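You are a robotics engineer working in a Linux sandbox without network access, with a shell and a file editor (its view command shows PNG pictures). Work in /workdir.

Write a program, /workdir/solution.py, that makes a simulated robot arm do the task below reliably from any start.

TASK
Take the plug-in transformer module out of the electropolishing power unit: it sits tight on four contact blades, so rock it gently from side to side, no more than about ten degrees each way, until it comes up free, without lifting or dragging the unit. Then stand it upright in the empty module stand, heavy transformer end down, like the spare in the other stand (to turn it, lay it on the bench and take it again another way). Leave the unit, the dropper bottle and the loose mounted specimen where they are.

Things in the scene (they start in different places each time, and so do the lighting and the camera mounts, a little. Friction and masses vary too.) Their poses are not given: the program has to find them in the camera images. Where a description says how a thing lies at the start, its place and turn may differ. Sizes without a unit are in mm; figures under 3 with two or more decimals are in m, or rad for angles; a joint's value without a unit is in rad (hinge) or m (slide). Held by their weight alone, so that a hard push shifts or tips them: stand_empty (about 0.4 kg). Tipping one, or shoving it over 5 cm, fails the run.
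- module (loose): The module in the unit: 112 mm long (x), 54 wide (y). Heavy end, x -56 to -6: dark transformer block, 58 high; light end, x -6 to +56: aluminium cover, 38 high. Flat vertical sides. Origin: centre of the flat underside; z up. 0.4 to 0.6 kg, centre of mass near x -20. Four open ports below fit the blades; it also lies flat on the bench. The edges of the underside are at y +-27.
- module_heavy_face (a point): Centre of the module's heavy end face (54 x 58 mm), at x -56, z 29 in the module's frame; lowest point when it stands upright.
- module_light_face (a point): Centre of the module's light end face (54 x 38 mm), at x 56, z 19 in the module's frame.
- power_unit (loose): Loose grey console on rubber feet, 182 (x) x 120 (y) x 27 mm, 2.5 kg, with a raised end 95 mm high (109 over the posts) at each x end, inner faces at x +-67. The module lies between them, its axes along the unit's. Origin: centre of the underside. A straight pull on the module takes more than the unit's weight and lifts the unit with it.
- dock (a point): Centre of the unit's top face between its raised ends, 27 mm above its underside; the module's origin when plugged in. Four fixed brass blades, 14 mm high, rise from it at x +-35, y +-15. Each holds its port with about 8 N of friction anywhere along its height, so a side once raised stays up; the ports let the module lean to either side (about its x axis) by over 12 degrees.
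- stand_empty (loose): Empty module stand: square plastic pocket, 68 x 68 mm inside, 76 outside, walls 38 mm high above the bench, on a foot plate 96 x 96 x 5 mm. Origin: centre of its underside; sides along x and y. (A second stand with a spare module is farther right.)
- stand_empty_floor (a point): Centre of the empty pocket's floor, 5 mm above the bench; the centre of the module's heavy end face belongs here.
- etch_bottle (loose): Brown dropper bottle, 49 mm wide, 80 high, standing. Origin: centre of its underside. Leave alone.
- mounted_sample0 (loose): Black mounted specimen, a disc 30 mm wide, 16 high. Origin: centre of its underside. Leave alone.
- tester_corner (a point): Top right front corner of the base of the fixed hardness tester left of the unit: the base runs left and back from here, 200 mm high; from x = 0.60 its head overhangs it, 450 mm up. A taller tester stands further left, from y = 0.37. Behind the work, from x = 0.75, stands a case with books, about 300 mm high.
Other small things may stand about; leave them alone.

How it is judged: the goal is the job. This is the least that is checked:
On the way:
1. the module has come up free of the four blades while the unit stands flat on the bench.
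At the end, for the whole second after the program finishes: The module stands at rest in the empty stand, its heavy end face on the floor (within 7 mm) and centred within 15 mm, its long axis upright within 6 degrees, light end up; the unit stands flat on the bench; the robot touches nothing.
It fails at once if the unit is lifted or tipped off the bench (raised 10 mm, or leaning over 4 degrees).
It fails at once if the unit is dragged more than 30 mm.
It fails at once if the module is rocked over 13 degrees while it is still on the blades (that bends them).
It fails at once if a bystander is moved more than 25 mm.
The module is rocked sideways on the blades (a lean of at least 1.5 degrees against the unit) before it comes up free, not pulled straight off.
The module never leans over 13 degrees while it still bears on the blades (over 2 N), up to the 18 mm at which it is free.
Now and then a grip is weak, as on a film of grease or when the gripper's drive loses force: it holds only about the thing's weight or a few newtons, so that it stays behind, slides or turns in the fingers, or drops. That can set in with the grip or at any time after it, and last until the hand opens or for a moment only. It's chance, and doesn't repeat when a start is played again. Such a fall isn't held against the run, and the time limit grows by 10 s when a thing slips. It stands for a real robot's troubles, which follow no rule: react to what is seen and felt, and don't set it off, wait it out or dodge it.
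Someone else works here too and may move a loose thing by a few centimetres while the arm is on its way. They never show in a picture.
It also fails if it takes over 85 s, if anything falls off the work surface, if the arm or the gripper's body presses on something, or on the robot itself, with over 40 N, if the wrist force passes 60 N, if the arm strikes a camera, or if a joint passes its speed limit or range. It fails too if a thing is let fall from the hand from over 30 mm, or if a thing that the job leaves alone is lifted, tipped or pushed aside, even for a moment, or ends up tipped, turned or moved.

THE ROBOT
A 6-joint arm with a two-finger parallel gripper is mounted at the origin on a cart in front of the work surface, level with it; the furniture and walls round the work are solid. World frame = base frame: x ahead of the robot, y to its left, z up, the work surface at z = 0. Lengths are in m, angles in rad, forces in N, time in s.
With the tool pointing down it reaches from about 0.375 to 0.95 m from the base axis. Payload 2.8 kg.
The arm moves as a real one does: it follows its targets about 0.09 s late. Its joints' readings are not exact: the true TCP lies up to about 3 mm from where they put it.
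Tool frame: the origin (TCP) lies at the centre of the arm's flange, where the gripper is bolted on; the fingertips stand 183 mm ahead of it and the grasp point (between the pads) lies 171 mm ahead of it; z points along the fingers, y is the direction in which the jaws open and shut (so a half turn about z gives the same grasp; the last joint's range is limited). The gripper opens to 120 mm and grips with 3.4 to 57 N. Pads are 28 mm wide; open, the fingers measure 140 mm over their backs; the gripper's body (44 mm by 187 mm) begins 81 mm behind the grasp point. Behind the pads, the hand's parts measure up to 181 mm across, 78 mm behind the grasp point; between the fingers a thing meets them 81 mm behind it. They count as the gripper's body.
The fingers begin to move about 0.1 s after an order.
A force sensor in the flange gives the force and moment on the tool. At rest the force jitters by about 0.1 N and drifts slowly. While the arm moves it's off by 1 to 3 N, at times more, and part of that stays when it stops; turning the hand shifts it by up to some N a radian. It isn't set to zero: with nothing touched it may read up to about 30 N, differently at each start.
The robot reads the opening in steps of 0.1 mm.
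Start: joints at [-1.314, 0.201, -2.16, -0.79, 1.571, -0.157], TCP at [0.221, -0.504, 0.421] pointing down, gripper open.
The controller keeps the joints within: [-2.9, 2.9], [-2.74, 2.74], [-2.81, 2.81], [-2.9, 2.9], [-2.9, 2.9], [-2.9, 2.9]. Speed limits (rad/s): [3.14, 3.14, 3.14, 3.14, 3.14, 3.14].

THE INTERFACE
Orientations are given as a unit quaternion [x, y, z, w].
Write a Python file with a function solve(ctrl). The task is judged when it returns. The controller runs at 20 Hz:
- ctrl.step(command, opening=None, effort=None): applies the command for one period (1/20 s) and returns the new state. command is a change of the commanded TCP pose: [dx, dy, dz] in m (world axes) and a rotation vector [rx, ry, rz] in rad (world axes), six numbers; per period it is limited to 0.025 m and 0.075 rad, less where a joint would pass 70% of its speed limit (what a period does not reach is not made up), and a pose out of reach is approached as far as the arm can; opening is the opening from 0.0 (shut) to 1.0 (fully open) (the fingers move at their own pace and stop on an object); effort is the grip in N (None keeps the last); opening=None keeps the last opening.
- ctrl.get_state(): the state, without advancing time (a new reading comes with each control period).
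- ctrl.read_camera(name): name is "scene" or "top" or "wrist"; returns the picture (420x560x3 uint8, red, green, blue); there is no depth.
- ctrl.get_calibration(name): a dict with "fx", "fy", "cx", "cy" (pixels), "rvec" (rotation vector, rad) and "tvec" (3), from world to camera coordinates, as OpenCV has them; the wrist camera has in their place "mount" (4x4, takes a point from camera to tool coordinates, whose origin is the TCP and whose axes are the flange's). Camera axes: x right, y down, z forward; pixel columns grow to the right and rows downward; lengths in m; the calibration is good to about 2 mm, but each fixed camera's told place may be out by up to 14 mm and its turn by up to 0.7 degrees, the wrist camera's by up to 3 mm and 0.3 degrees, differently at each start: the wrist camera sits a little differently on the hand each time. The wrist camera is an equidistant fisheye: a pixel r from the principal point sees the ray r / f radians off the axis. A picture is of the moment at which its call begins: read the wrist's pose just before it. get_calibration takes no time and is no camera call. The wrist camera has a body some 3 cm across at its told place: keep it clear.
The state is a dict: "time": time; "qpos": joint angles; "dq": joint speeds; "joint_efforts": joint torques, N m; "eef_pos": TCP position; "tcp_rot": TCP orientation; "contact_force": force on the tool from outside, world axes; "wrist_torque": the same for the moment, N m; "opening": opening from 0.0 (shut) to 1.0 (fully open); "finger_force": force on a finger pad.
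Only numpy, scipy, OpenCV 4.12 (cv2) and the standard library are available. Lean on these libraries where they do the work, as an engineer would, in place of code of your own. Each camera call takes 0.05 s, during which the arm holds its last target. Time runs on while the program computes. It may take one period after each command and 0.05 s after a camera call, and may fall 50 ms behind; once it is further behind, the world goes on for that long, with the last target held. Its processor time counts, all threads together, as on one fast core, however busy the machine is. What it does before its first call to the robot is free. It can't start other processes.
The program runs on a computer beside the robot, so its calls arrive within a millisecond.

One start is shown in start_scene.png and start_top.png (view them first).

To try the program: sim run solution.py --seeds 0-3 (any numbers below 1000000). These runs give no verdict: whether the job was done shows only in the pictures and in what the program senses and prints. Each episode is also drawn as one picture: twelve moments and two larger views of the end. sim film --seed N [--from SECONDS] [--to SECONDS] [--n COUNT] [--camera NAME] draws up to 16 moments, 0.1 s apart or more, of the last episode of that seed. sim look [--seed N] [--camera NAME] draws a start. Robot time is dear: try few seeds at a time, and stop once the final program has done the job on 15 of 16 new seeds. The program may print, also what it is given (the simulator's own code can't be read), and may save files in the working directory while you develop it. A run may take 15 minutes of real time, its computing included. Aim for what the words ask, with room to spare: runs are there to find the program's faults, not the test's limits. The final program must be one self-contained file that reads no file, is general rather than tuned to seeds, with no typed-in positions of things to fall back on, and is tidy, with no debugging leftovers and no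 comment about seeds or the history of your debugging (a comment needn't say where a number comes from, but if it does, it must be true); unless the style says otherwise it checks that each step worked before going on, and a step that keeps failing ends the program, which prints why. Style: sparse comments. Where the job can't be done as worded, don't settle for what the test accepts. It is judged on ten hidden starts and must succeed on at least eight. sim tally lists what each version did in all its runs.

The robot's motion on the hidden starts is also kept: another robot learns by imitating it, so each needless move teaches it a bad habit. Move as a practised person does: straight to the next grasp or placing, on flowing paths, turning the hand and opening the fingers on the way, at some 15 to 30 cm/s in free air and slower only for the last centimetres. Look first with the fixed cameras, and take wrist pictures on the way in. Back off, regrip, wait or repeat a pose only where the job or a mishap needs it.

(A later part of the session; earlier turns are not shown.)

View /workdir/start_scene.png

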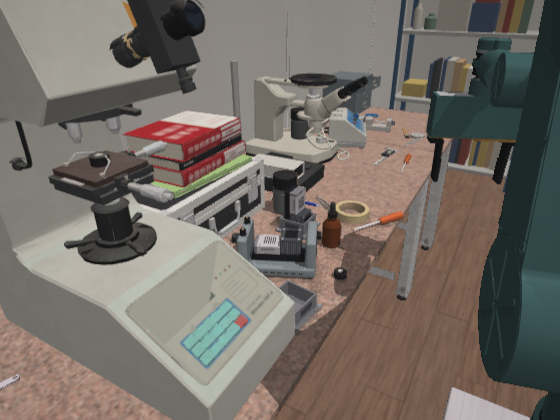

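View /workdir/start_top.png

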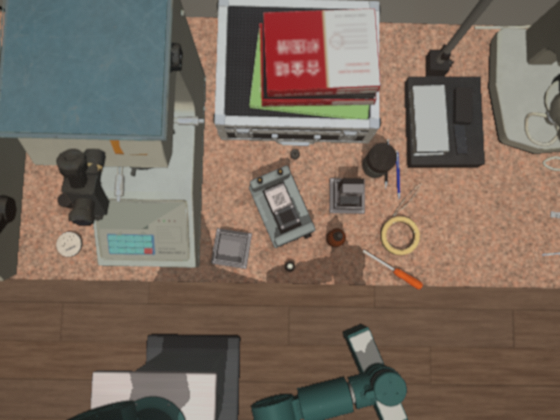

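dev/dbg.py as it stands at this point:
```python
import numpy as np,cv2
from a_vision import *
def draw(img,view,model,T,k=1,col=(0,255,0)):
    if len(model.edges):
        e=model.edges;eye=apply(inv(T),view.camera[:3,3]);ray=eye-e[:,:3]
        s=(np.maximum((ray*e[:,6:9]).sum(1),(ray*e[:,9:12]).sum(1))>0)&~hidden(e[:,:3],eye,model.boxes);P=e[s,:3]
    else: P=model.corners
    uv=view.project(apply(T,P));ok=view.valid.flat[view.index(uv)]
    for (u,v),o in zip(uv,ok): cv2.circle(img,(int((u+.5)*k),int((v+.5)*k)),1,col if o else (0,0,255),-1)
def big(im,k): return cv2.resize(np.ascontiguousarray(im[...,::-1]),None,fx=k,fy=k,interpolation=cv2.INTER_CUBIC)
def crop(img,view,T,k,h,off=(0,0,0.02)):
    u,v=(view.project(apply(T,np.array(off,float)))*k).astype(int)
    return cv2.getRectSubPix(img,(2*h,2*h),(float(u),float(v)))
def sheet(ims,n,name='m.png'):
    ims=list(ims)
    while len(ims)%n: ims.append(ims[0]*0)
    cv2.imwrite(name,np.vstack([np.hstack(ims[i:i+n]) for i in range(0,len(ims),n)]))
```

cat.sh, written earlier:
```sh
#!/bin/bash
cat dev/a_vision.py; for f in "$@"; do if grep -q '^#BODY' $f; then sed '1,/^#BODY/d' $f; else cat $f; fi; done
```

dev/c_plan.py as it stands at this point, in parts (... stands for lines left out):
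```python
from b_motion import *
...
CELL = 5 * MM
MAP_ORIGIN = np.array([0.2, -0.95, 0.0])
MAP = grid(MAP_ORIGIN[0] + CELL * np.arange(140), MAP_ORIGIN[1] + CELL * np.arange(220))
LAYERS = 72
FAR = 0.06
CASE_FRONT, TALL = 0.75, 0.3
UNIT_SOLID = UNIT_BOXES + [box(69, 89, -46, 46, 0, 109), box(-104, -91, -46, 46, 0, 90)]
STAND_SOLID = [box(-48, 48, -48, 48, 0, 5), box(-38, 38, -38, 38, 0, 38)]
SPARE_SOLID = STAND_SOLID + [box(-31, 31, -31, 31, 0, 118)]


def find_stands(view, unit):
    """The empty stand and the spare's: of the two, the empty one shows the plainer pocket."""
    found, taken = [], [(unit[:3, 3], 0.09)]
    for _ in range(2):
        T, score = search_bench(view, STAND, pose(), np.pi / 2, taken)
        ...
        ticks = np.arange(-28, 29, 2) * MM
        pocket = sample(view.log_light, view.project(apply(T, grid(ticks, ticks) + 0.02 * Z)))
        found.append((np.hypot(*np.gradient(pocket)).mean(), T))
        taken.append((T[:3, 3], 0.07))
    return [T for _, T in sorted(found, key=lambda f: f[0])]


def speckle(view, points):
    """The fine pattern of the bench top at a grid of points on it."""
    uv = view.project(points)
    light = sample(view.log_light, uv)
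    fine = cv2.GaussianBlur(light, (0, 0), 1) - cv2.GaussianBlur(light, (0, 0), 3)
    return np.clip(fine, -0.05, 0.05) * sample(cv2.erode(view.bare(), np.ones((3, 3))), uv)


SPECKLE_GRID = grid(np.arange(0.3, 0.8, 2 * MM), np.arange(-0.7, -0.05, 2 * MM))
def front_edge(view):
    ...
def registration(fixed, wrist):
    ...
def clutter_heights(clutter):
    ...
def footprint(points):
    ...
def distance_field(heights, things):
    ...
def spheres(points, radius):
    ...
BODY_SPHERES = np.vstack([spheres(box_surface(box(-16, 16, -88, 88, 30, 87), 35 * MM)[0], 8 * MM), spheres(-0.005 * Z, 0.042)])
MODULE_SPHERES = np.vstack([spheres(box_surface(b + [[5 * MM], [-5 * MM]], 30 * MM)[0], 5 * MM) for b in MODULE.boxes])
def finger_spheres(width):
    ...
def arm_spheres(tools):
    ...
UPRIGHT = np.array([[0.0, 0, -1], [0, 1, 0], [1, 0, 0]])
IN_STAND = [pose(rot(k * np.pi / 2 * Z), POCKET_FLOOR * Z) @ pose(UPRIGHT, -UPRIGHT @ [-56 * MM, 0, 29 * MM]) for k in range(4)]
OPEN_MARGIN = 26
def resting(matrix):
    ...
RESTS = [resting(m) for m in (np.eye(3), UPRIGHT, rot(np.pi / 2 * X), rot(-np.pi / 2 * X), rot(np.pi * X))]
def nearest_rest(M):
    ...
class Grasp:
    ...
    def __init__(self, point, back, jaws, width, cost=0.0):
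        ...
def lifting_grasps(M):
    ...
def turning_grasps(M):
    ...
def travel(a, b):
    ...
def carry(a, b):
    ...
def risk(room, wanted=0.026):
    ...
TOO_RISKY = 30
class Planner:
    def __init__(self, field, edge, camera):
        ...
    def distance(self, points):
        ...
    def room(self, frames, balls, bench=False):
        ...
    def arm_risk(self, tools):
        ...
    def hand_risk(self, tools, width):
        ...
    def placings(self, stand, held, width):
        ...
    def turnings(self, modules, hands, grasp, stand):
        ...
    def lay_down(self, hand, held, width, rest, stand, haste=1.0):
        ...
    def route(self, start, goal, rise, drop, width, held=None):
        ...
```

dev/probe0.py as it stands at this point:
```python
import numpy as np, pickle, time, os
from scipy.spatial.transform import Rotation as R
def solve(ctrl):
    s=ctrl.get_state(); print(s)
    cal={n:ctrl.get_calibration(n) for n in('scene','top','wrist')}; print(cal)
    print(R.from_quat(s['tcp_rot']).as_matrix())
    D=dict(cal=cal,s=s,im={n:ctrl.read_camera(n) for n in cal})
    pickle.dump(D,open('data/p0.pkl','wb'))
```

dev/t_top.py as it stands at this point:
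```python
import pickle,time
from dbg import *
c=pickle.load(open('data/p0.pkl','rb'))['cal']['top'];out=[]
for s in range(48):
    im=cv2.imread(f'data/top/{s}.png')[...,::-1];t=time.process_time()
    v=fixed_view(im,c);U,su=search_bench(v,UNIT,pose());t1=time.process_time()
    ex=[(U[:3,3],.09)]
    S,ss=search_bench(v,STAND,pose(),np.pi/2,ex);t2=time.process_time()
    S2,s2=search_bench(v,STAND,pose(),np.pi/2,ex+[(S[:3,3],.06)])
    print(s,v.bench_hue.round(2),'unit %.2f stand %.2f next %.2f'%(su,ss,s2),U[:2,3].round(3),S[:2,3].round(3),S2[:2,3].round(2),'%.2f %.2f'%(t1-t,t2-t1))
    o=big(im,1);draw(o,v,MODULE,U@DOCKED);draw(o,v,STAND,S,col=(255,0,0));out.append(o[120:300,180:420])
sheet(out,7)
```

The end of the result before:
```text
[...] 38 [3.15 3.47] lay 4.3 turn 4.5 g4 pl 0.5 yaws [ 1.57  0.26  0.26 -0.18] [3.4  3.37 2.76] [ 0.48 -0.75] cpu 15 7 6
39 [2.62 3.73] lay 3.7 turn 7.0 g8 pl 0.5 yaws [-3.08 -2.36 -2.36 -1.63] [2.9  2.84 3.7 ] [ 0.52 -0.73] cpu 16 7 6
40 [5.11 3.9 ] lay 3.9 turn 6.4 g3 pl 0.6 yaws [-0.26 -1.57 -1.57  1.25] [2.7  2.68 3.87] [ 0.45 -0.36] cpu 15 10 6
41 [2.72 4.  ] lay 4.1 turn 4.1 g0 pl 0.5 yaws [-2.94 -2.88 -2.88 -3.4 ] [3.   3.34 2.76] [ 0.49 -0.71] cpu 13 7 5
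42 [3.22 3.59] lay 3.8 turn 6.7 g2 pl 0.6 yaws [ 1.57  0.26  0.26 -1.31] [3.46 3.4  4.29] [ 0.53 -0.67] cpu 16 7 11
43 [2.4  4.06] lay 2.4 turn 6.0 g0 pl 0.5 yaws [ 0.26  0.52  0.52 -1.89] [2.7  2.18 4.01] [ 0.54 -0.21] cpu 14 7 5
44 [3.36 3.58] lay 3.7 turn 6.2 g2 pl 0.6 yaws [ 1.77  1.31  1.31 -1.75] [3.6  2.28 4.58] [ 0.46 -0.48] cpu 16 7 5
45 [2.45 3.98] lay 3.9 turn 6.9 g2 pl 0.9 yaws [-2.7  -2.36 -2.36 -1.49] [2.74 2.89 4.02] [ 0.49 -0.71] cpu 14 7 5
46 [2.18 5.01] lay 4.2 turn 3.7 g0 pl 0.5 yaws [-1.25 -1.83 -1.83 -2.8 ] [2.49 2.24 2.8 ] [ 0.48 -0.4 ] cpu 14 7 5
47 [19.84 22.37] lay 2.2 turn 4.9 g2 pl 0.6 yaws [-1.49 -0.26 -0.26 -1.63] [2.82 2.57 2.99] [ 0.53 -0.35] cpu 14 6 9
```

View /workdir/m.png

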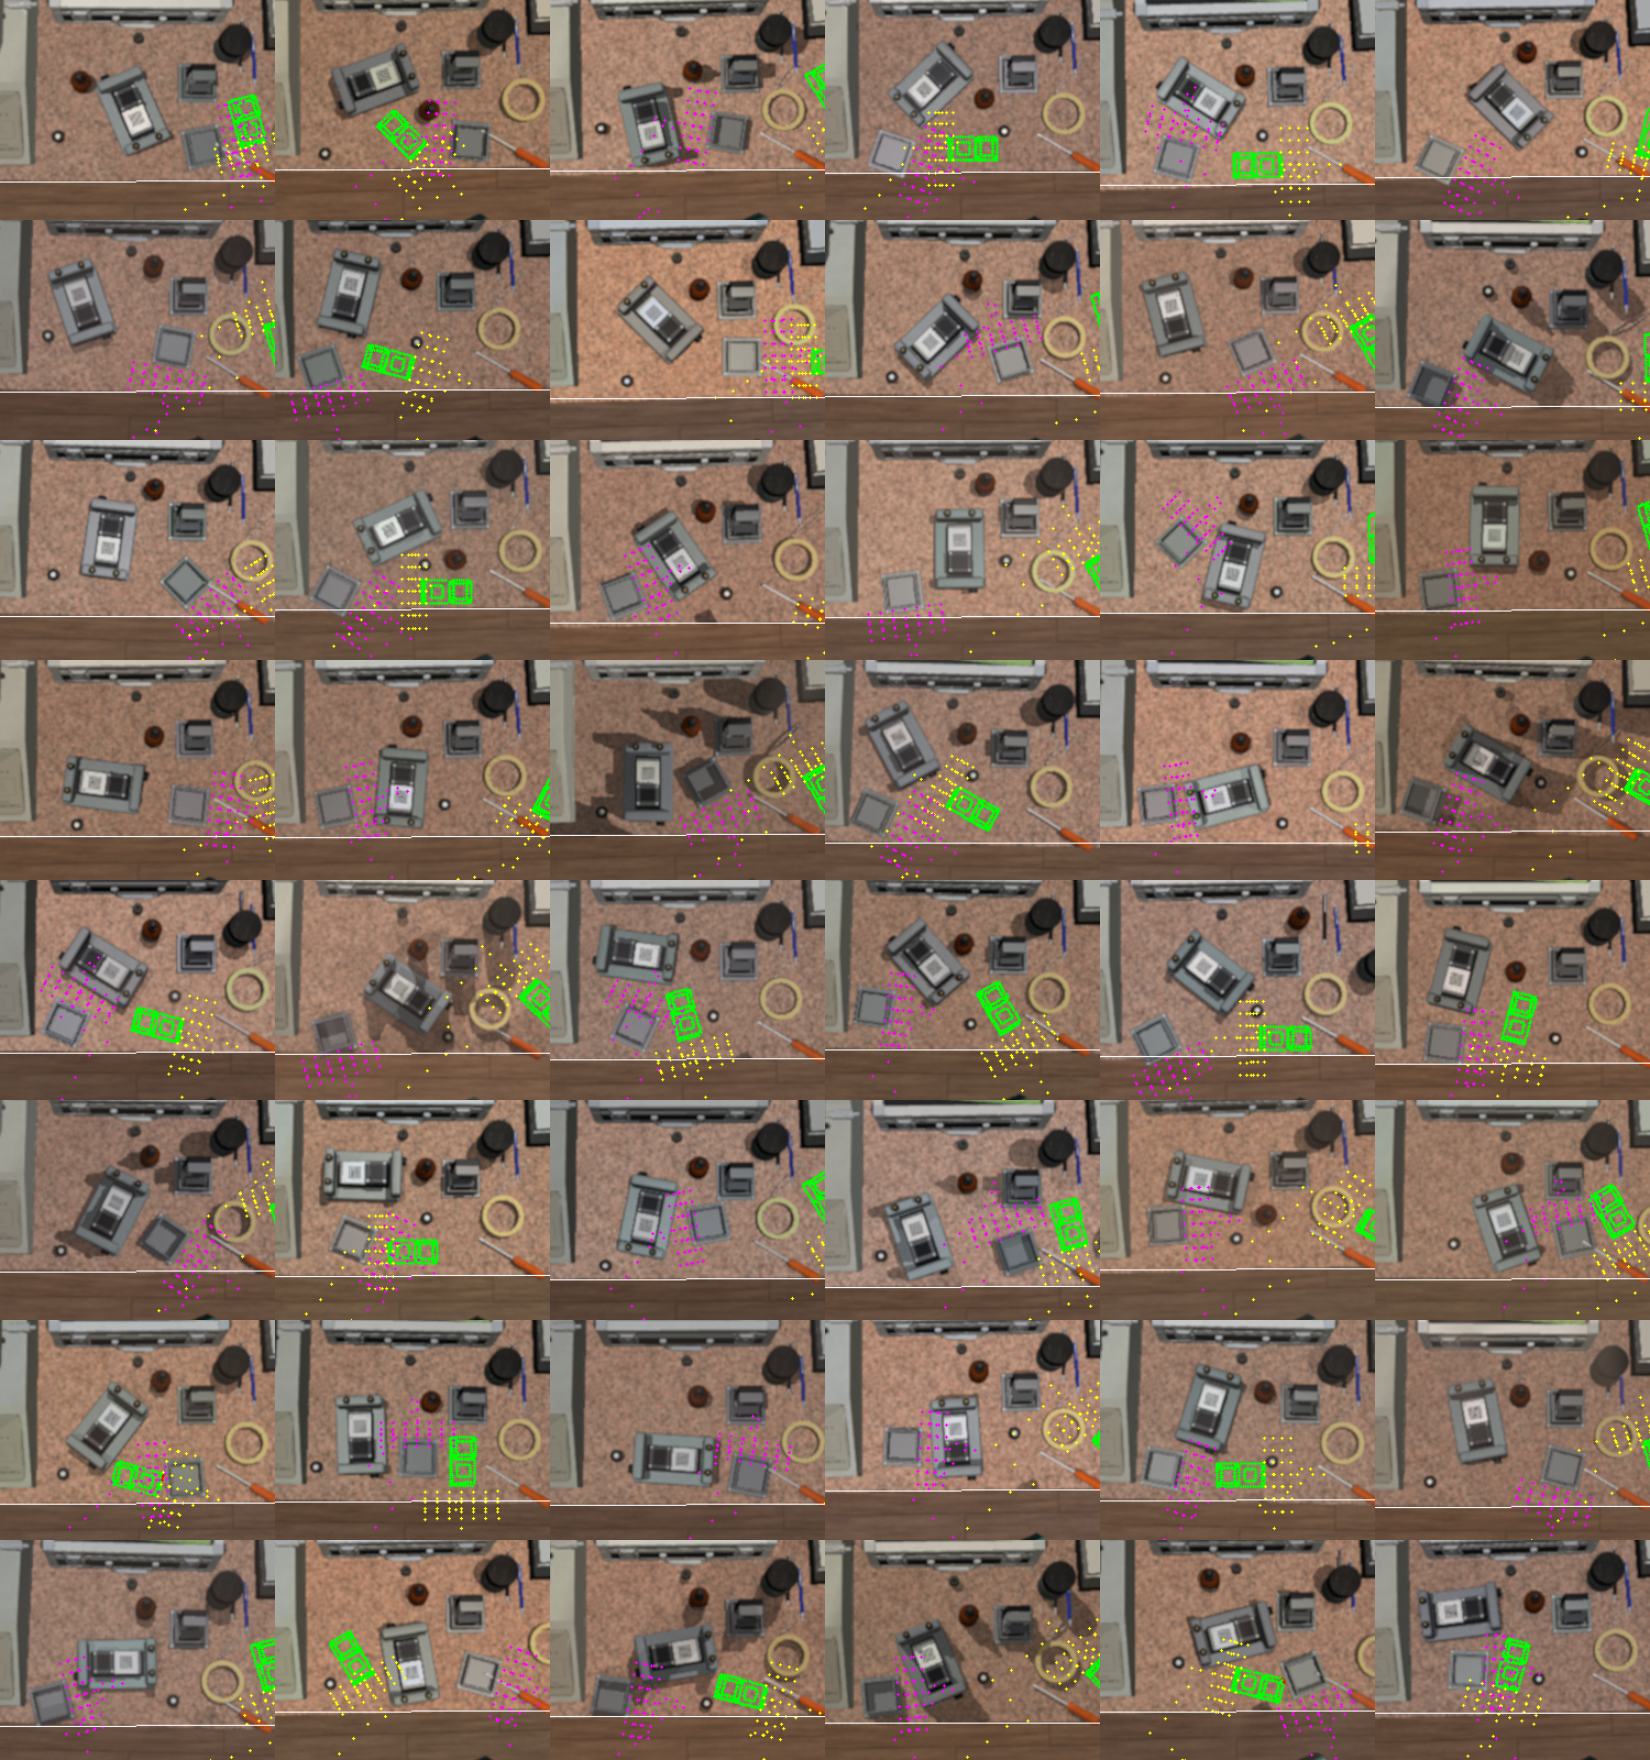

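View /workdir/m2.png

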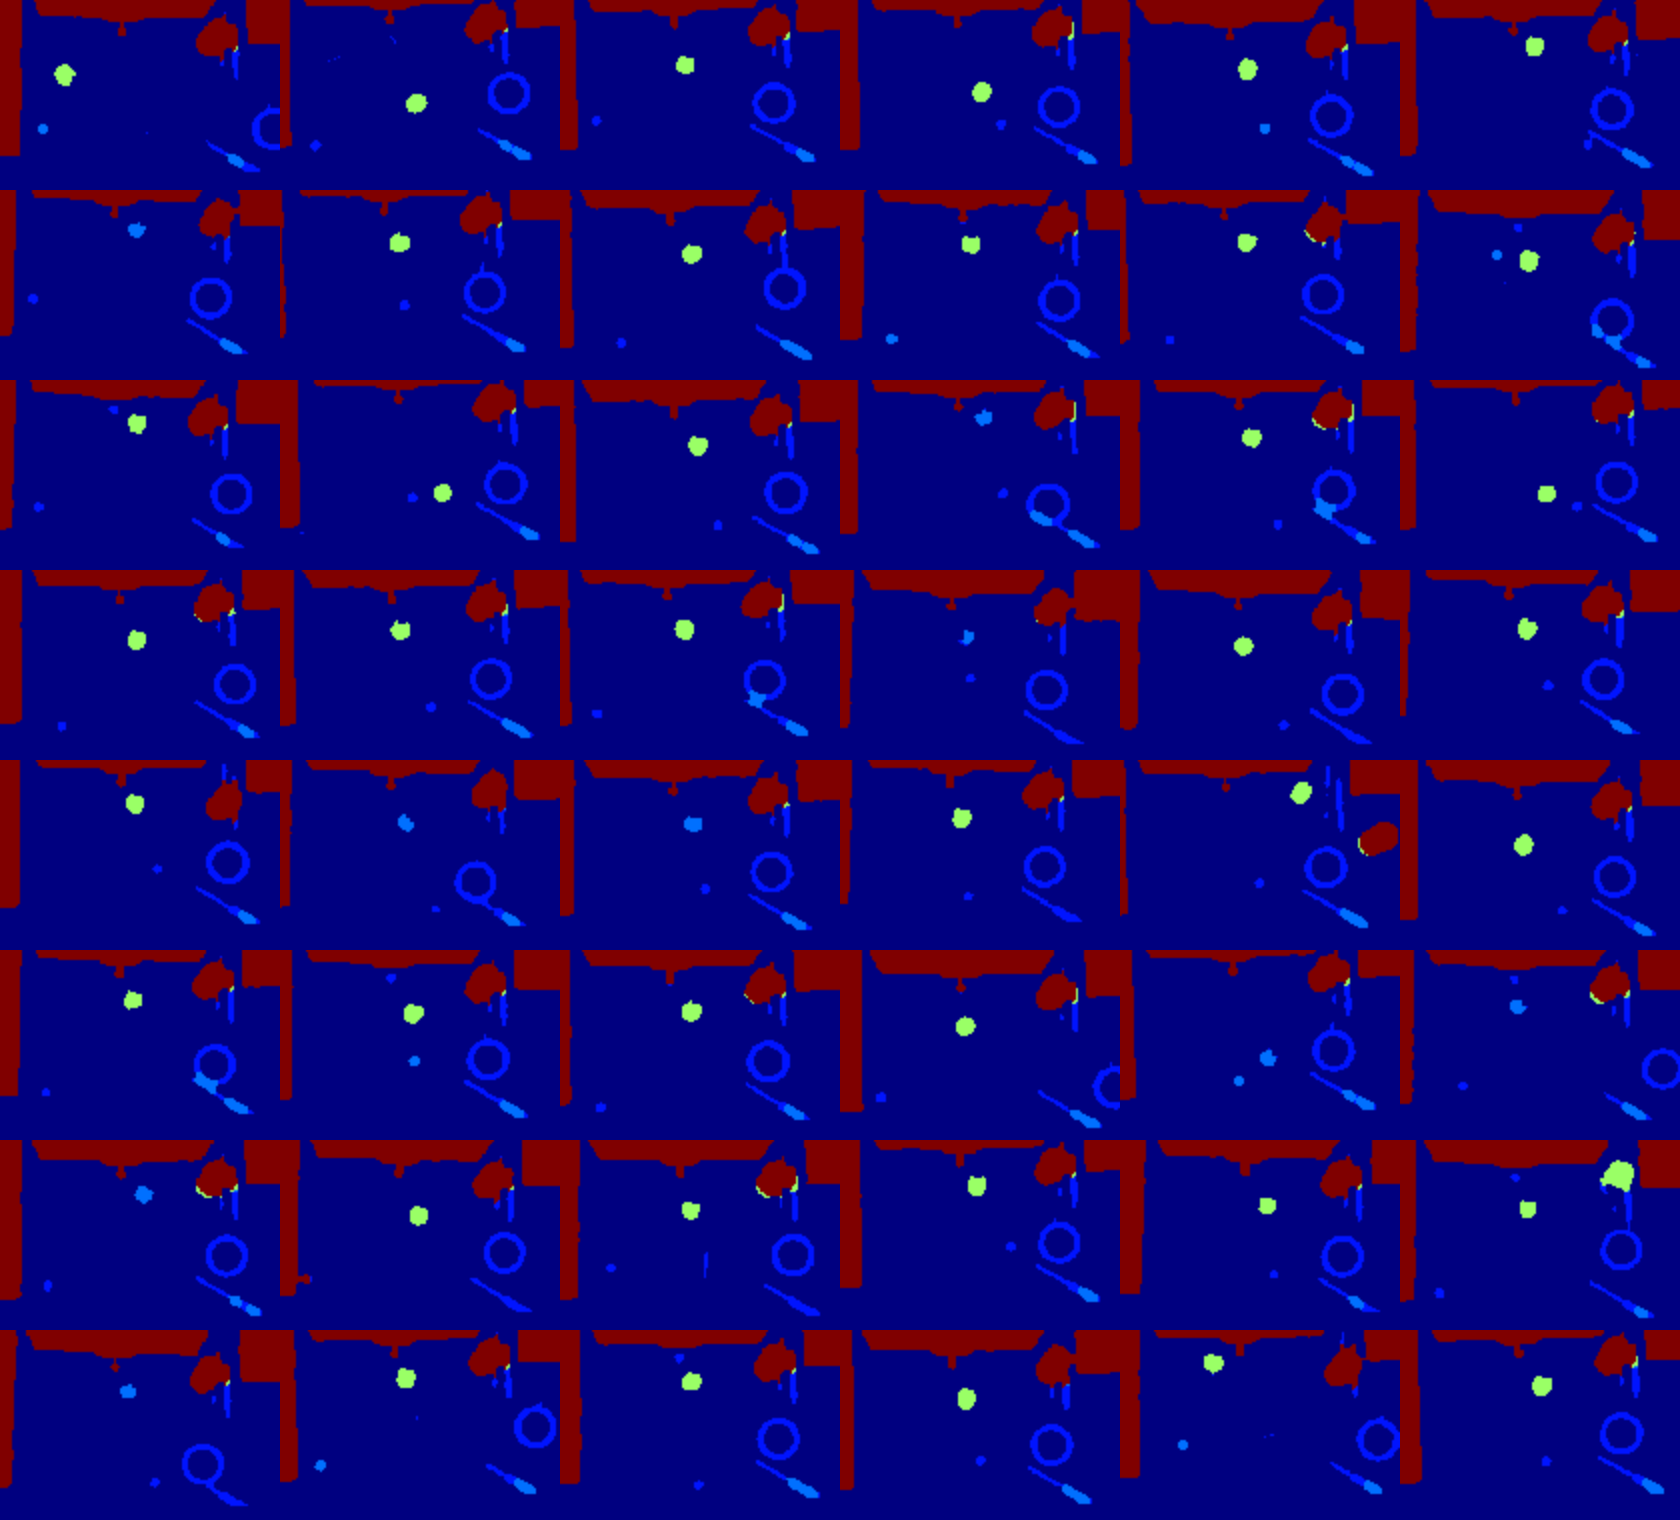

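```bash
cd /workdir; python3 - <<'E'
s=open('dev/c_plan.py').read()
s=s.replace('''def speckle(''','''def find_bottle(view, edge):
    """The dark, red-brown spot on the bench, or None."""
    at = view.pixels(WORK_AREA)
    dark = view.log_light < np.median(view.log_light.take(at)) - 0.4
    brown = (dark & (view.red > view.bench_hue[0] + 0.12) & (view.valid > 0)).astype(np.float32)
    spots = WORK_AREA[WORK_AREA[:, 0] > edge + 0.025]
    score = cv2.GaussianBlur(brown, (0, 0), 7).take(view.pixels(spots + 0.04 * Z))
    return pose(position=spots[score.argmax()]) if score.max() > 0.15 else None


def speckle(''')
s=s.replace("SPARE_SOLID = STAND_SOLID + [box(-31, 31, -31, 31, 0, 118)]","SPARE_SOLID = STAND_SOLID + [box(-31, 31, -31, 31, 0, 118)]\nBOTTLE_SOLID = [box(-27, 27, -17, 17, 0, 82), box(-17, 17, -27, 27, 0, 82)]")
open('dev/c_plan.py','w').write(s)
E
cat > dev/t_b.py <<'E'
import pickle
from dbg import *
from c_plan import *
D=pickle.load(open('data/p0.pkl','rb'));c=D['cal']['top'];out=[]
for s in range(48):
    im=cv2.imread(f'data/top/{s}.png')[...,::-1];v=fixed_view(im,c);B=find_bottle(v,front_edge(v))
    if B is None: print(s,'none');continue
    out.append(crop(big(im,2),v,B,2,40,(0,0,.04)))
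sheet(out,12)
E
python3 dev/t_b.py
cat > dev/d_job.py <<'E'
from c_plan import *
#BODY

# ---------------------------------------------------------------- the job

GRIP = 57.0
LEAN = np.radians(7)
PULL = 13.0
BLADE_HEIGHT, BLADE_Y = 14 * MM, 15 * MM
GOOD_FIT = 0.55
FLAT = (0.01, 0.01, 0.005, 0.004, 0.004, 0.1)
LOOSE = (0.01, 0.01, 0.01, 0.15, 0.15, 0.15)
UP = np.r_[Z, 0, 0, 0]
ATTEMPTS = 7
TIME_LIMIT = 80


class Mishap(Exception):
    """A step went wrong in a way that another try may put right."""


class Bump(Mishap):
    pass


class Slip(Mishap):
    pass


class Moved(Mishap):
    pass


def finish(work):
    """Run a generator to its end and return its result."""
    while True:
        try:
            next(work)
        except StopIteration as done:
            return done.value


def lowest(M):
    return apply(M, MODULE.corners)[:, 2].min()


class Job:
    def __init__(self, ctrl):
        self.arm = Arm(ctrl)
        self.top_cal, self.wrist_cal = ctrl.get_calibration('top'), ctrl.get_calibration('wrist')
        self.top_shift = np.zeros(3)
        self.clutter = np.zeros(MAP.shape[:2], np.uint8)
        self.hue = self.bottle = self.held = self.spot = None
        self.level = True

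    # ------------------------------------------------------------ seeing

    def wrist_view(self):
        image, state = self.arm.picture('wrist')
        tool = tool_pose(state)
        self.view_tool = tool
        return View(image, self.wrist_cal, tool @ self.wrist_cal['mount'], self.hue, tool, state['opening'] * 120)

    def top_view(self):
        image, state = self.arm.picture('top')
        cal, tool = self.top_cal, tool_pose(state)
        view = View(image, cal, shifted(inv(pose(rot(cal['rvec']), cal['tvec'])), self.top_shift), self.hue)
        view.cover(tool, hand_boxes(120) + [box(0, 100, -45, 25, -10, 45)], 0.015)
        points, _ = arm_spheres(tool)
        elbow = joints(tool)[-1]
        for point in np.vstack([points, np.linspace(points[-3], elbow, 8), np.linspace(elbow, SHOULDER * Z, 6)]):
            radius = 0.075 * cal['fx'] / np.linalg.norm(point - view.camera[:3, 3])
            cv2.circle(view.valid, view.project(point).astype(int).tolist(), int(radius), 0, -1)
        return view

    def register(self, top, wrist):
        shift = registration(top, wrist)
        if shift is not None:
            self.top_shift = self.top_shift + shift
            top.camera = shifted(top.camera, shift)

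    def survey(self):
        top = self.top_view()
        self.hue = top.bench_hue
        self.register(top, self.wrist_view())
        self.unit, score = search_bench(top, UNIT, pose())
        if score < 1.0:
            raise Failure('the power unit is not in sight')
        self.module = self.unit @ DOCKED
        self.stand, self.spare = find_stands(top, self.unit)
        self.edge = front_edge(top)
        self.eye = top.camera[:3, 3]
        self.note_clutter(top)
        self.rebuild()

    def things(self):
        things = [(self.unit, UNIT_SOLID), (self.stand, STAND_SOLID), (self.spare, SPARE_SOLID)]
        return things + ([] if self.bottle is None else [(self.bottle, BOTTLE_SOLID)])

    def erase(self, things):
        """Take what the top camera sees of known things out of the clutter."""
        for T, boxes in things:
            for b in boxes:
                points = apply(T, corners(b + [[-7 * MM], [7 * MM]]))
                self.clutter[footprint(points + (points - self.eye) * (points[:, 2:] / (self.eye[2] - points[:, 2:])))] = 0

    def note_clutter(self, top):
        bottle = find_bottle(top, self.edge)
        self.bottle = self.bottle if bottle is None else bottle
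        at = top.pixels(MAP)
        seen = (top.valid.take(at) > 0) & (MAP[..., 0] > self.edge)
        light = top.light.take(at)
        self.clutter[seen] = ((top.bare().take(at) == 0) | (light < 0.3 * np.median(light[seen])))[seen]
        self.erase(self.things() + [(self.module, MODULE.boxes)])

    def rebuild(self):
        self.erase(self.things())
        self.planner = Planner(distance_field(clutter_heights(self.clutter), self.things()), self.edge, self.wrist_cal['mount'][:3, 3])

    def refresh_map(self, top, wrist):
        """Generator: bring the map up to date from new pictures, a piece at a time."""
        self.register(top, wrist)
        yield
        for name in ('spare', 'stand'):
            T, score = search_near(top, STAND, getattr(self, name), 0.05, 0.4)
            if score > 0.65 and top.valid.take(top.pixels(apply(T, STAND.corners))).mean() > 0.7:
                setattr(self, name, T)
        yield
        self.sight_stand(wrist)
        yield
        self.note_clutter(top)
        yield
        self.rebuild()

    def occluders(self):
        return [(self.unit, UNIT_BOXES), (self.spare, SPARE_SOLID[-1:])]

    def sight_stand(self, view):
        """Update the stand's pose if this wrist picture shows it well."""
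        if view.valid.take(view.pixels(apply(self.stand, STAND.points))).mean() < 0.2:
            return False
        start, score = search_near(view, STAND, self.stand, 0.048, 0.3, others=self.occluders())
        fits = [fit(view, STAND, T, FLAT, pose(rot(heading(T[:, 0]) * Z), T[:3, 3] * [1, 1, 0]), others=self.occluders())
                for T in (start, self.stand)]
        T, quality = max(fits, key=lambda f: f[1])
        if score < 0.35 or quality < GOOD_FIT or gap(T, self.spare)[0] < 0.08:
            return False
        self.stand = pose(rot(heading(T[:, 0]) * Z), T[:3, 3])
        return True

    def on_unit(self, M):
        x, y, z = apply(inv(self.unit) @ M, np.array([-0.015, 0, 0.025]))
        return abs(x) < 0.09 and abs(y) < 0.06 and z > DOCK

    def on_blades(self, M):
        A = inv(self.unit @ DOCKED) @ M
        return np.abs(A[:2, 3]).max() < 0.012 and -0.012 < A[2, 3] < 0.02 and A[0, 0] > 0.9 and A[2, 2] > 0.9

    def in_stand(self, M):
        foot = apply(inv(self.stand) @ M, np.array([-56, 0, 29]) * MM)
        return np.linalg.norm(foot[:2]) < 0.012 and abs(foot[2] - POCKET_FLOOR) < 0.006 and M[2, 0] > np.cos(np.radians(4))

    def sight_module(self, view):
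        """Update the pose of the resting module from a wrist picture; it may have been moved a few centimetres."""
        others, slack = self.occluders(), FLAT if self.level else LOOSE
        M, quality = fit(view, MODULE, self.module, slack, others=others)
        plugged = self.level and self.on_blades(self.module)
        if quality < 0.65:
            if plugged:
                unit, _ = search_near(view, UNIT, self.unit, 0.048, 0.25)
                start, others = unit @ inv(self.unit) @ self.module, [(unit, UNIT_BOXES)]
            else:
                start, _ = search_near(view, MODULE, self.module, 0.048, 0.3, on_bench=not self.on_unit(self.module), others=others)
            start, _ = search_edges(view, MODULE, turned(start, Z, np.arange(-2, 3) * 0.07), square(0.018, 3 * MM), others)
            M, quality = max((M, quality), fit(view, MODULE, start, slack, others=others), key=lambda f: f[1])
        if quality < GOOD_FIT:
            return False
        self.module = M
        if plugged:
            self.unit = pose(rot(heading(M[:, 0]) * Z), M[:3, 3] * [1, 1, 0])
        return True

    def sight_held(self, view):
        """Update the module's pose in the hand; returns how far and by what angle it has slipped since the grip."""
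        tool = self.view_tool
        expected = tool @ inv(self.held)
        M, quality = fit(view, MODULE, expected, LOOSE)
        if quality < GOOD_FIT:
            ticks = np.arange(-12, 13) * 3 * MM
            slides = grid(ticks, ticks).reshape(-1, 3) @ tool[:3, [0, 2, 1]].T
            pads = apply(inv(expected) @ tool, GRASP * Z)
            start, _ = search_edges(view, MODULE, turned(expected, tool[:3, 1], np.arange(-15, 16) * 0.1, pads), slides)
            M, quality = fit(view, MODULE, start, LOOSE)
        if quality < GOOD_FIT - 0.1:
            raise Slip('the module is no longer seen in the hand')
        self.module, self.held = M, inv(M) @ tool
        slide = np.linalg.norm(apply(self.held, GRASP * Z) - apply(self.gripped, GRASP * Z))
        return slide, gap(self.held, self.gripped)[1]

    def check_grip(self, view, slide_limit=0.006, turn_limit=0.14):
        slide, turn = self.sight_held(view)
        if slide > slide_limit or turn > turn_limit:
            raise Slip(f'the module slipped {slide / MM:.0f} mm and {np.degrees(turn):.0f} degrees in the fingers')

    def feel_grip(self):
        if self.held is not None and self.arm.width < self.grip_width - 4:
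            raise Slip('the module has left the fingers')

    # ------------------------------------------------------------ moving

    def follow(self, path, looks=(), look=None, width=None, gate=0.03, slow=0.0, touch=False):
        """Run along a path. With each length in `looks` to go, look() may give a better end pose, which is
        blended in before the last `gate` metres. With `touch`, go on slowly at the end until the load is set down."""
        arm = self.arm
        times, left = timing(path, slow, 0.02 if touch else 0.0)
        looks = sorted(mark for mark in looks if mark < left[0])
        wanted, eased, correction = np.zeros((3, 6))
        usual, t = arm.force(4), 0.0
        while t < times[-1] or np.linalg.norm((wanted - correction) * METRIC) > 0.5 * MM:
            to_go = np.interp(t, times, left)
            if looks and to_go <= looks[-1]:
                looks = [mark for mark in looks if mark < to_go]
                goal = look()
                if goal is not None:
                    wanted = goal - path[-1]
                    wanted[3] = (wanted[3] + np.pi) % (2 * np.pi) - np.pi
                    if np.linalg.norm((wanted - correction) * METRIC) > 0.012 + 0.4 * max(to_go - gate, 0) + 0.3 * min(to_go, gate):
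                        raise Moved('the target has been moved')
            eased += 0.5 * (wanted - eased)
            correction += 0.5 * (eased - correction)
            behind = np.linalg.norm((wanted - correction) * METRIC)
            t += DT * np.clip(1.5 - behind / (0.004 + 0.5 * max(to_go - gate, 0)), 0.05, 1)
            arm.step(np.array([np.interp(t, times, column) for column in path.T]) + correction, width, free=not touch or to_go > 0.012)
            self.feel_grip()
            push = arm.force(2) - usual
            if touch and to_go < 0.006 and push[2] > 5:
                return
            if np.linalg.norm(push) > 10:
                raise Bump('the hand met something on its way')
            usual = usual + 0.12 * push
        if touch and not self.lower(0.012, usual):
            raise Bump('nothing was felt under the module')

    def lower(self, depth, usual=None, speed=0.02):
        """Go down until something bears the load."""
        arm = self.arm
        usual = arm.force(4) if usual is None else usual
        for _ in range(int(depth / speed / DT)):
            arm.step(arm.hand - speed * DT * UP)
            self.feel_grip()
            if (arm.force(2) - usual)[2] > 5:
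                return True
        return False

    def halt(self):
        """Come to rest where the hand now is."""
        hand = hand_of(self.arm.tool)
        for _ in range(4):
            self.arm.step(hand)

    def rise(self, height, width=None):
        self.follow(smooth_path([self.arm.hand, self.arm.hand + height * UP]), width=width)

    def take(self, grasp):
        """Bring the open fingers round the module, watching it on the way, and grip it."""
        arm, opening = self.arm, grasp.width + OPEN_MARGIN
        seen, self.last_view = [], None

        def look():
            view = self.wrist_view()
            self.last_view = self.last_view or view
            seen.append(self.sight_module(view))
            return hand_of(self.module @ grasp.tool) if seen[-1] else None

        goal = hand_of(self.module @ grasp.tool)
        offset = (goal - arm.hand)[:3]
        beside = np.linalg.norm(offset) < 0.07 and abs(offset @ arm.tool[:3, 1]) < 0.008 and abs(goal[3] - arm.hand[3]) < 0.2
        if beside:
            self.follow(smooth_path([arm.hand, goal]), (0.09,), look, opening, gate=0.1)
        else:
            drop = 0.1 if self.on_unit(self.module) else 0.075
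            rise = np.clip(apply(self.module, MODULE.corners)[:, 2].max() + 0.045 - arm.hand[2], 0, None)
            self.follow(self.planner.route(arm.hand, goal, rise, drop, opening), (0.24, 0.15, 0.075), look, opening, gate=0.045)
        if seen and not seen[-1]:
            raise Moved('the module is not where it was expected')
        self.grip(grasp)

    def grip(self, grasp):
        """Close lightly, giving way sideways so as not to push the module, then grip hard."""
        arm, jaws = self.arm, self.arm.tool[:3, 1]
        arm.step(width=0, effort=12.0, free=True)
        arm.step(free=True)
        arm.tare(2)
        for _ in range(14):
            before = arm.width
            arm.step(arm.hand + np.r_[jaws, 0, 0, 0] * np.clip(6e-5 * arm.force() @ jaws, -MM, MM))
            if arm.width < grasp.width + 10 and before - arm.width < 0.3:
                break
        arm.step(effort=GRIP)
        if abs(arm.width - grasp.width) > 4:
            raise Mishap(f'the fingers closed to {arm.width:.0f} mm, not on the module')
        self.grip_width, self.grip_hand = arm.width, arm.hand
        self.held = self.gripped = inv(self.module) @ arm.tool
        self.sight_held(self.wrist_view())
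        self.gripped = self.held

    def release(self):
        arm = self.arm
        width = min(max(arm.width, 54) + OPEN_MARGIN, 120)
        if self.held is not None and arm.width > self.grip_width - 4:
            self.module = arm.tool @ inv(self.held)
        self.held = None
        for _ in range(12):
            arm.step(width=width)
            if arm.width > width - 12:
                break

    # ------------------------------------------------------------ the steps

    def plan_spot(self, top, wrist):
        yield from self.refresh_map(top, wrist)
        yield
        self.spot, _ = yield from self.planner.lay_down(self.arm.hand, self.held, self.grip_width, nearest_rest(self.module), self.stand)

    def rock(self, background):
        """Lean the module to and fro about its blades under a light pull, so that they let go a side at a time."""
        arm = self.arm
        axis, pivot = self.unit[:3, 0], apply(self.unit, (DOCK + 0.01) * Z)
        start = shifted(tool_of(arm.hand), -pivot)
        lean = first = 0.0 if self.level else np.arcsin(self.module[2, 1])
        seat = self.module[2, 3] if self.level else self.seat
        self.seat, self.level = seat, False
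        offset, side, loose = np.zeros(3), -1 if lean > 0.02 else 1, 0

        def leaning(angle):
            return pose(rot((angle - first) * axis), pivot) @ shifted(start, offset)

        for swing in range(12):
            goal = side * max((LEAN, 0.6 * LEAN), key=lambda a: 8 * a - 0.1 * self.planner.arm_risk(leaning(side * a)[None])[0])
            count = int(4 + 45 * abs(goal - lean))
            for angle in lean + (goal - lean) * (1 - np.cos(np.pi * np.arange(1, count + 1) / count)) / 2:
                force = arm.force(2)
                offset[:2] += np.clip(4e-5 * force[:2], -0.5 * MM, 0.5 * MM)
                offset[2] += 0.6 * BLADE_Y * abs(angle - lean) + np.clip(5e-5 * (PULL + force[2]), -MM, 0.4 * MM)
                lean = angle
                arm.step(hand_of(leaning(lean)))
                self.feel_grip()
                M = arm.tool @ inv(self.held)
                clear = M[2, 3] - seat - BLADE_Y * abs(M[2, 1]) - BLADE_HEIGHT
                loose = loose + 1 if clear > MM and force[2] > -PULL + 3 else 0
                if loose >= 2:
                    self.check_grip(self.wrist_view(), 0.003, 0.07)
                    return
                next(background, None)
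            self.check_grip(self.wrist_view(), 0.003, 0.07)
            side = -side
        raise Failure('the module does not come off its blades')

    def carry_marks(self, path):
        length = np.linalg.norm(np.diff(path, axis=0) * METRIC, axis=1).sum()
        return np.linspace(length - 0.02, 0.13, max(2, int(length / 0.15)))

    def set_down(self, spot, rise, check=True):
        """Carry the held module to a spot on the bench and let go of it there."""
        def goal():
            return hand_of(spot @ self.held) + 4 * MM * UP

        def look():
            view = self.wrist_view()
            self.check_grip(view) if check else self.sight_held(view)
            view.cover(self.module, MODULE.boxes, 4 * MM)
            self.sight_stand(view)
            return goal()

        path = self.planner.route(self.arm.hand, goal(), rise, 0.03, self.grip_width, self.held)
        self.follow(path, np.r_[self.carry_marks(path)[:-1], 0.07], look, touch=True)
        self.release()
        self.module = pose(rot(heading((self.module @ inv(spot))[:, 0]) * Z) @ spot[:3, :3], np.r_[self.module[:2, 3], spot[2, 3]])
        self.level = True

    def lay_down(self):
        """Take the module from above, rock it free if it is plugged in, and lay it on a clear part of the bench."""
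        def cost(grasp):
            tool = self.module @ grasp.tool
            return grasp.cost + travel(self.arm.hand, hand_of(tool)) + self.planner.arm_risk(tool[None])[0]

        self.take(min(lifting_grasps(self.module), key=cost))
        planning = self.plan_spot(self.top_view(), self.last_view or self.wrist_view())
        if self.on_blades(self.module):
            self.rock(planning)
        finish(planning)
        if self.spot is None:
            raise Failure('there is no room on the bench to lay the module down')
        self.set_down(self.spot, 0.045)

    def turning_grasp(self):
        """The best grasp that stands the module up from where it lies, or None."""
        if self.on_unit(self.module) or nearest_rest(self.module)[2, :3] @ self.module[2, :3] < 0.98:
            return None
        self.rebuild()
        grasps = turning_grasps(self.module)
        costs = [self.planner.turnings(self.module[None], self.arm.hand[None], grasp, self.stand)[0] for grasp in grasps]
        return grasps[np.argmin(costs)] if min(costs) < TOO_RISKY else None

    def insert(self, rise):
        """Turn the held module upright on the way to the stand and lower it into the pocket."""
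        arm, seen = self.arm, []
        hands, costs = self.planner.placings(self.stand, self.held, self.grip_width)
        way = (costs + travel(arm.hand, hands)).argmin()
        if costs[way] > TOO_RISKY:
            raise Mishap('the hand has no room at the stand with this grip')

        def goal():
            return hand_of(self.stand @ IN_STAND[way] @ self.held) + 4 * MM * UP

        def look():
            view = self.wrist_view()
            self.check_grip(view)
            view.cover(self.module, MODULE.boxes, 3 * MM)
            seen.append(self.sight_stand(view))
            if gap(self.module, self.stand @ IN_STAND[way])[0] < 0.06 and not any(seen[-2:]):
                raise Moved('the stand is not where it was expected')
            return goal()

        path = self.planner.route(arm.hand, goal(), rise, 0.07, self.grip_width, self.held)
        self.follow(path, np.r_[self.carry_marks(path), 0.08, 0.05], look, gate=0.034, slow=0.042, touch=True)
        self.release()

    def stand_up(self, grasp):
        self.take(grasp)
        for attempt in range(3):
            try:
                return self.insert(0.03 if attempt == 0 else 0.01)
            except (Bump, Moved) as mishap:
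                if attempt == 2:
                    raise
                print(f'{mishap}; trying the stand again')
                self.halt()
                self.rise(max(0.07 - lowest(self.arm.tool @ inv(self.held)), 0.015))
                view = self.wrist_view()
                self.check_grip(view)
                view.cover(self.module, MODULE.boxes, 3 * MM)
                self.sight_stand(view)
                self.rebuild()

    def withdraw(self):
        """Lift the open hand clear and see whether the module stands in the pocket."""
        self.rise(apply(self.module, MODULE.corners)[:, 2].max() + 0.03 - self.arm.hand[2])
        view = self.wrist_view()
        self.module, quality = fit(view, MODULE, self.module, LOOSE, others=[(self.stand, STAND.boxes)])
        if quality < GOOD_FIT - 0.1 or not self.in_stand(self.module):
            raise Mishap('the module is not seen upright in the stand')

    def recover(self, mishap):
        raise Failure('no recovery yet')

    def run(self):
        self.survey()
        mishap, mishaps = None, 0
        while mishaps < ATTEMPTS and self.arm.time < TIME_LIMIT:
            try:
                if mishap is not None:
                    self.recover(mishap)
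                    mishap = None
                if not self.in_stand(self.module):
                    grasp = self.turning_grasp()
                    if grasp is None:
                        self.lay_down()
                        continue
                    self.stand_up(grasp)
                return self.withdraw()
            except Mishap as trouble:
                print(f'{self.arm.time:.1f} s: {trouble}')
                mishap, mishaps = trouble, mishaps + 1
        raise Failure('too many tries have gone wrong')


def solve(ctrl):
    try:
        Job(ctrl).run()
        print('the module stands in the stand')
    except Failure as failure:
        print(f'stopped: {failure}')
E
cat > dev/z_rec.py <<'E'

import pickle,glob,traceback,time as _t
np.set_printoptions(precision=3,suppress=True,linewidth=200)
REC=dict(pics=[],log=[],fits=[])
class Tap:
    def __init__(s,c): s.c=c;s.get_state=c.get_state;s.get_calibration=c.get_calibration
    def step(s,cmd,o=None,e=None):
        st=s.c.step(cmd,o,e);REC['log'].append((st,np.array(cmd),o));return st
    def read_camera(s,n):
        st=s.c.get_state();im=s.c.read_camera(n);REC['pics'].append((n,st,im));return im
_fit=fit
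def fit(view,model,T,slack,*a,**k):
    r=_fit(view,model,T,slack,*a,**k);REC['fits'].append((len(REC['pics'])-1,'M' if model is MODULE else 'S',r[0],r[1]));return r
def _wrap(name):
    f=getattr(Job,name)
    def g(self,*a,**k):
        t=self.arm.time
        try: return f(self,*a,**k)
        finally:
            x=''
            if name=='release': x='F %s low %.1f'%(self.arm.force().round(0),lowest(self.module)*1e3)
            if name=='grip' and self.held is not None: x='pads %s'%(apply(self.held,GRASP*Z)*1e3).round(1)
            if name=='withdraw': x='foot %s tilt %.1f q %.2f'%((apply(inv(self.stand)@self.module,np.array([-.056,0,.029]))*1e3).round(1),np.degrees(np.arccos(min(1,self.module[2,0]))),REC['fits'][-1][3])
            if name=='rock': x='pull %.1f'%max(-(l[0]['contact_force']-self.arm.zero)[2] for l in REC['log'] if l[0]['time']>t)
            print('  %s %.1f-%.1f'%(name,t,self.arm.time),self.arm.hand.round(2),x)
    setattr(Job,name,g)
for n in('grip','rock','release','withdraw','recover'): _wrap(n)
_solve=solve
def solve(ctrl):
    REC['cal']={n:ctrl.get_calibration(n) for n in('top','wrist')}
    try: _solve(Tap(ctrl))
    except Exception: print(traceback.format_exc())
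    k=len(glob.glob('data/r_*'))
    while True:
        try: f=open(f'data/r_{k}.pkl','xb');break
        except FileExistsError: k+=1
    pickle.dump(REC,f);f.close();print('rec',k)
E
cat > dev/build.sh <<'E'
#!/bin/bash
cd /workdir; dev/cat.sh dev/b_motion.py dev/c_plan.py dev/d_job.py > solution.py; cat solution.py dev/z_rec.py > dev/rec.py
E
chmod +x dev/build.sh; dev/build.sh; sim run dev/rec.py --seeds 3
```

View /workdir/m.png

```text
seed 3: ran (5.24 s, 0.14 s of it while the program computed)
  peaks (forces smoothed over 0.04 s; joint_speed as a share of its limit): {'wrist_N': 10.63, 'joint_speed': 0.19}; upsets: ['stand_empty was moved 25 mm at 1.2 s']
  printed:
      grip 3.0-3.4 [ 0.61 -0.3   0.06 -0.82  0.   -0.  ] pads [-21.5   1.1  29.6]
      rock 3.4-3.9 [ 0.61 -0.29  0.06 -0.82  0.   -0.12] pull -0.0
    3.9 s: the module slipped 2 mm and 7 degrees in the fingers
      recover 3.9-3.9 [ 0.61 -0.29  0.06 -0.82  0.   -0.12] 
    stopped: no recovery yet
    rec 0
seed 3 drawn, picture: /workdir/pics/film_6_3.png
1 run
```

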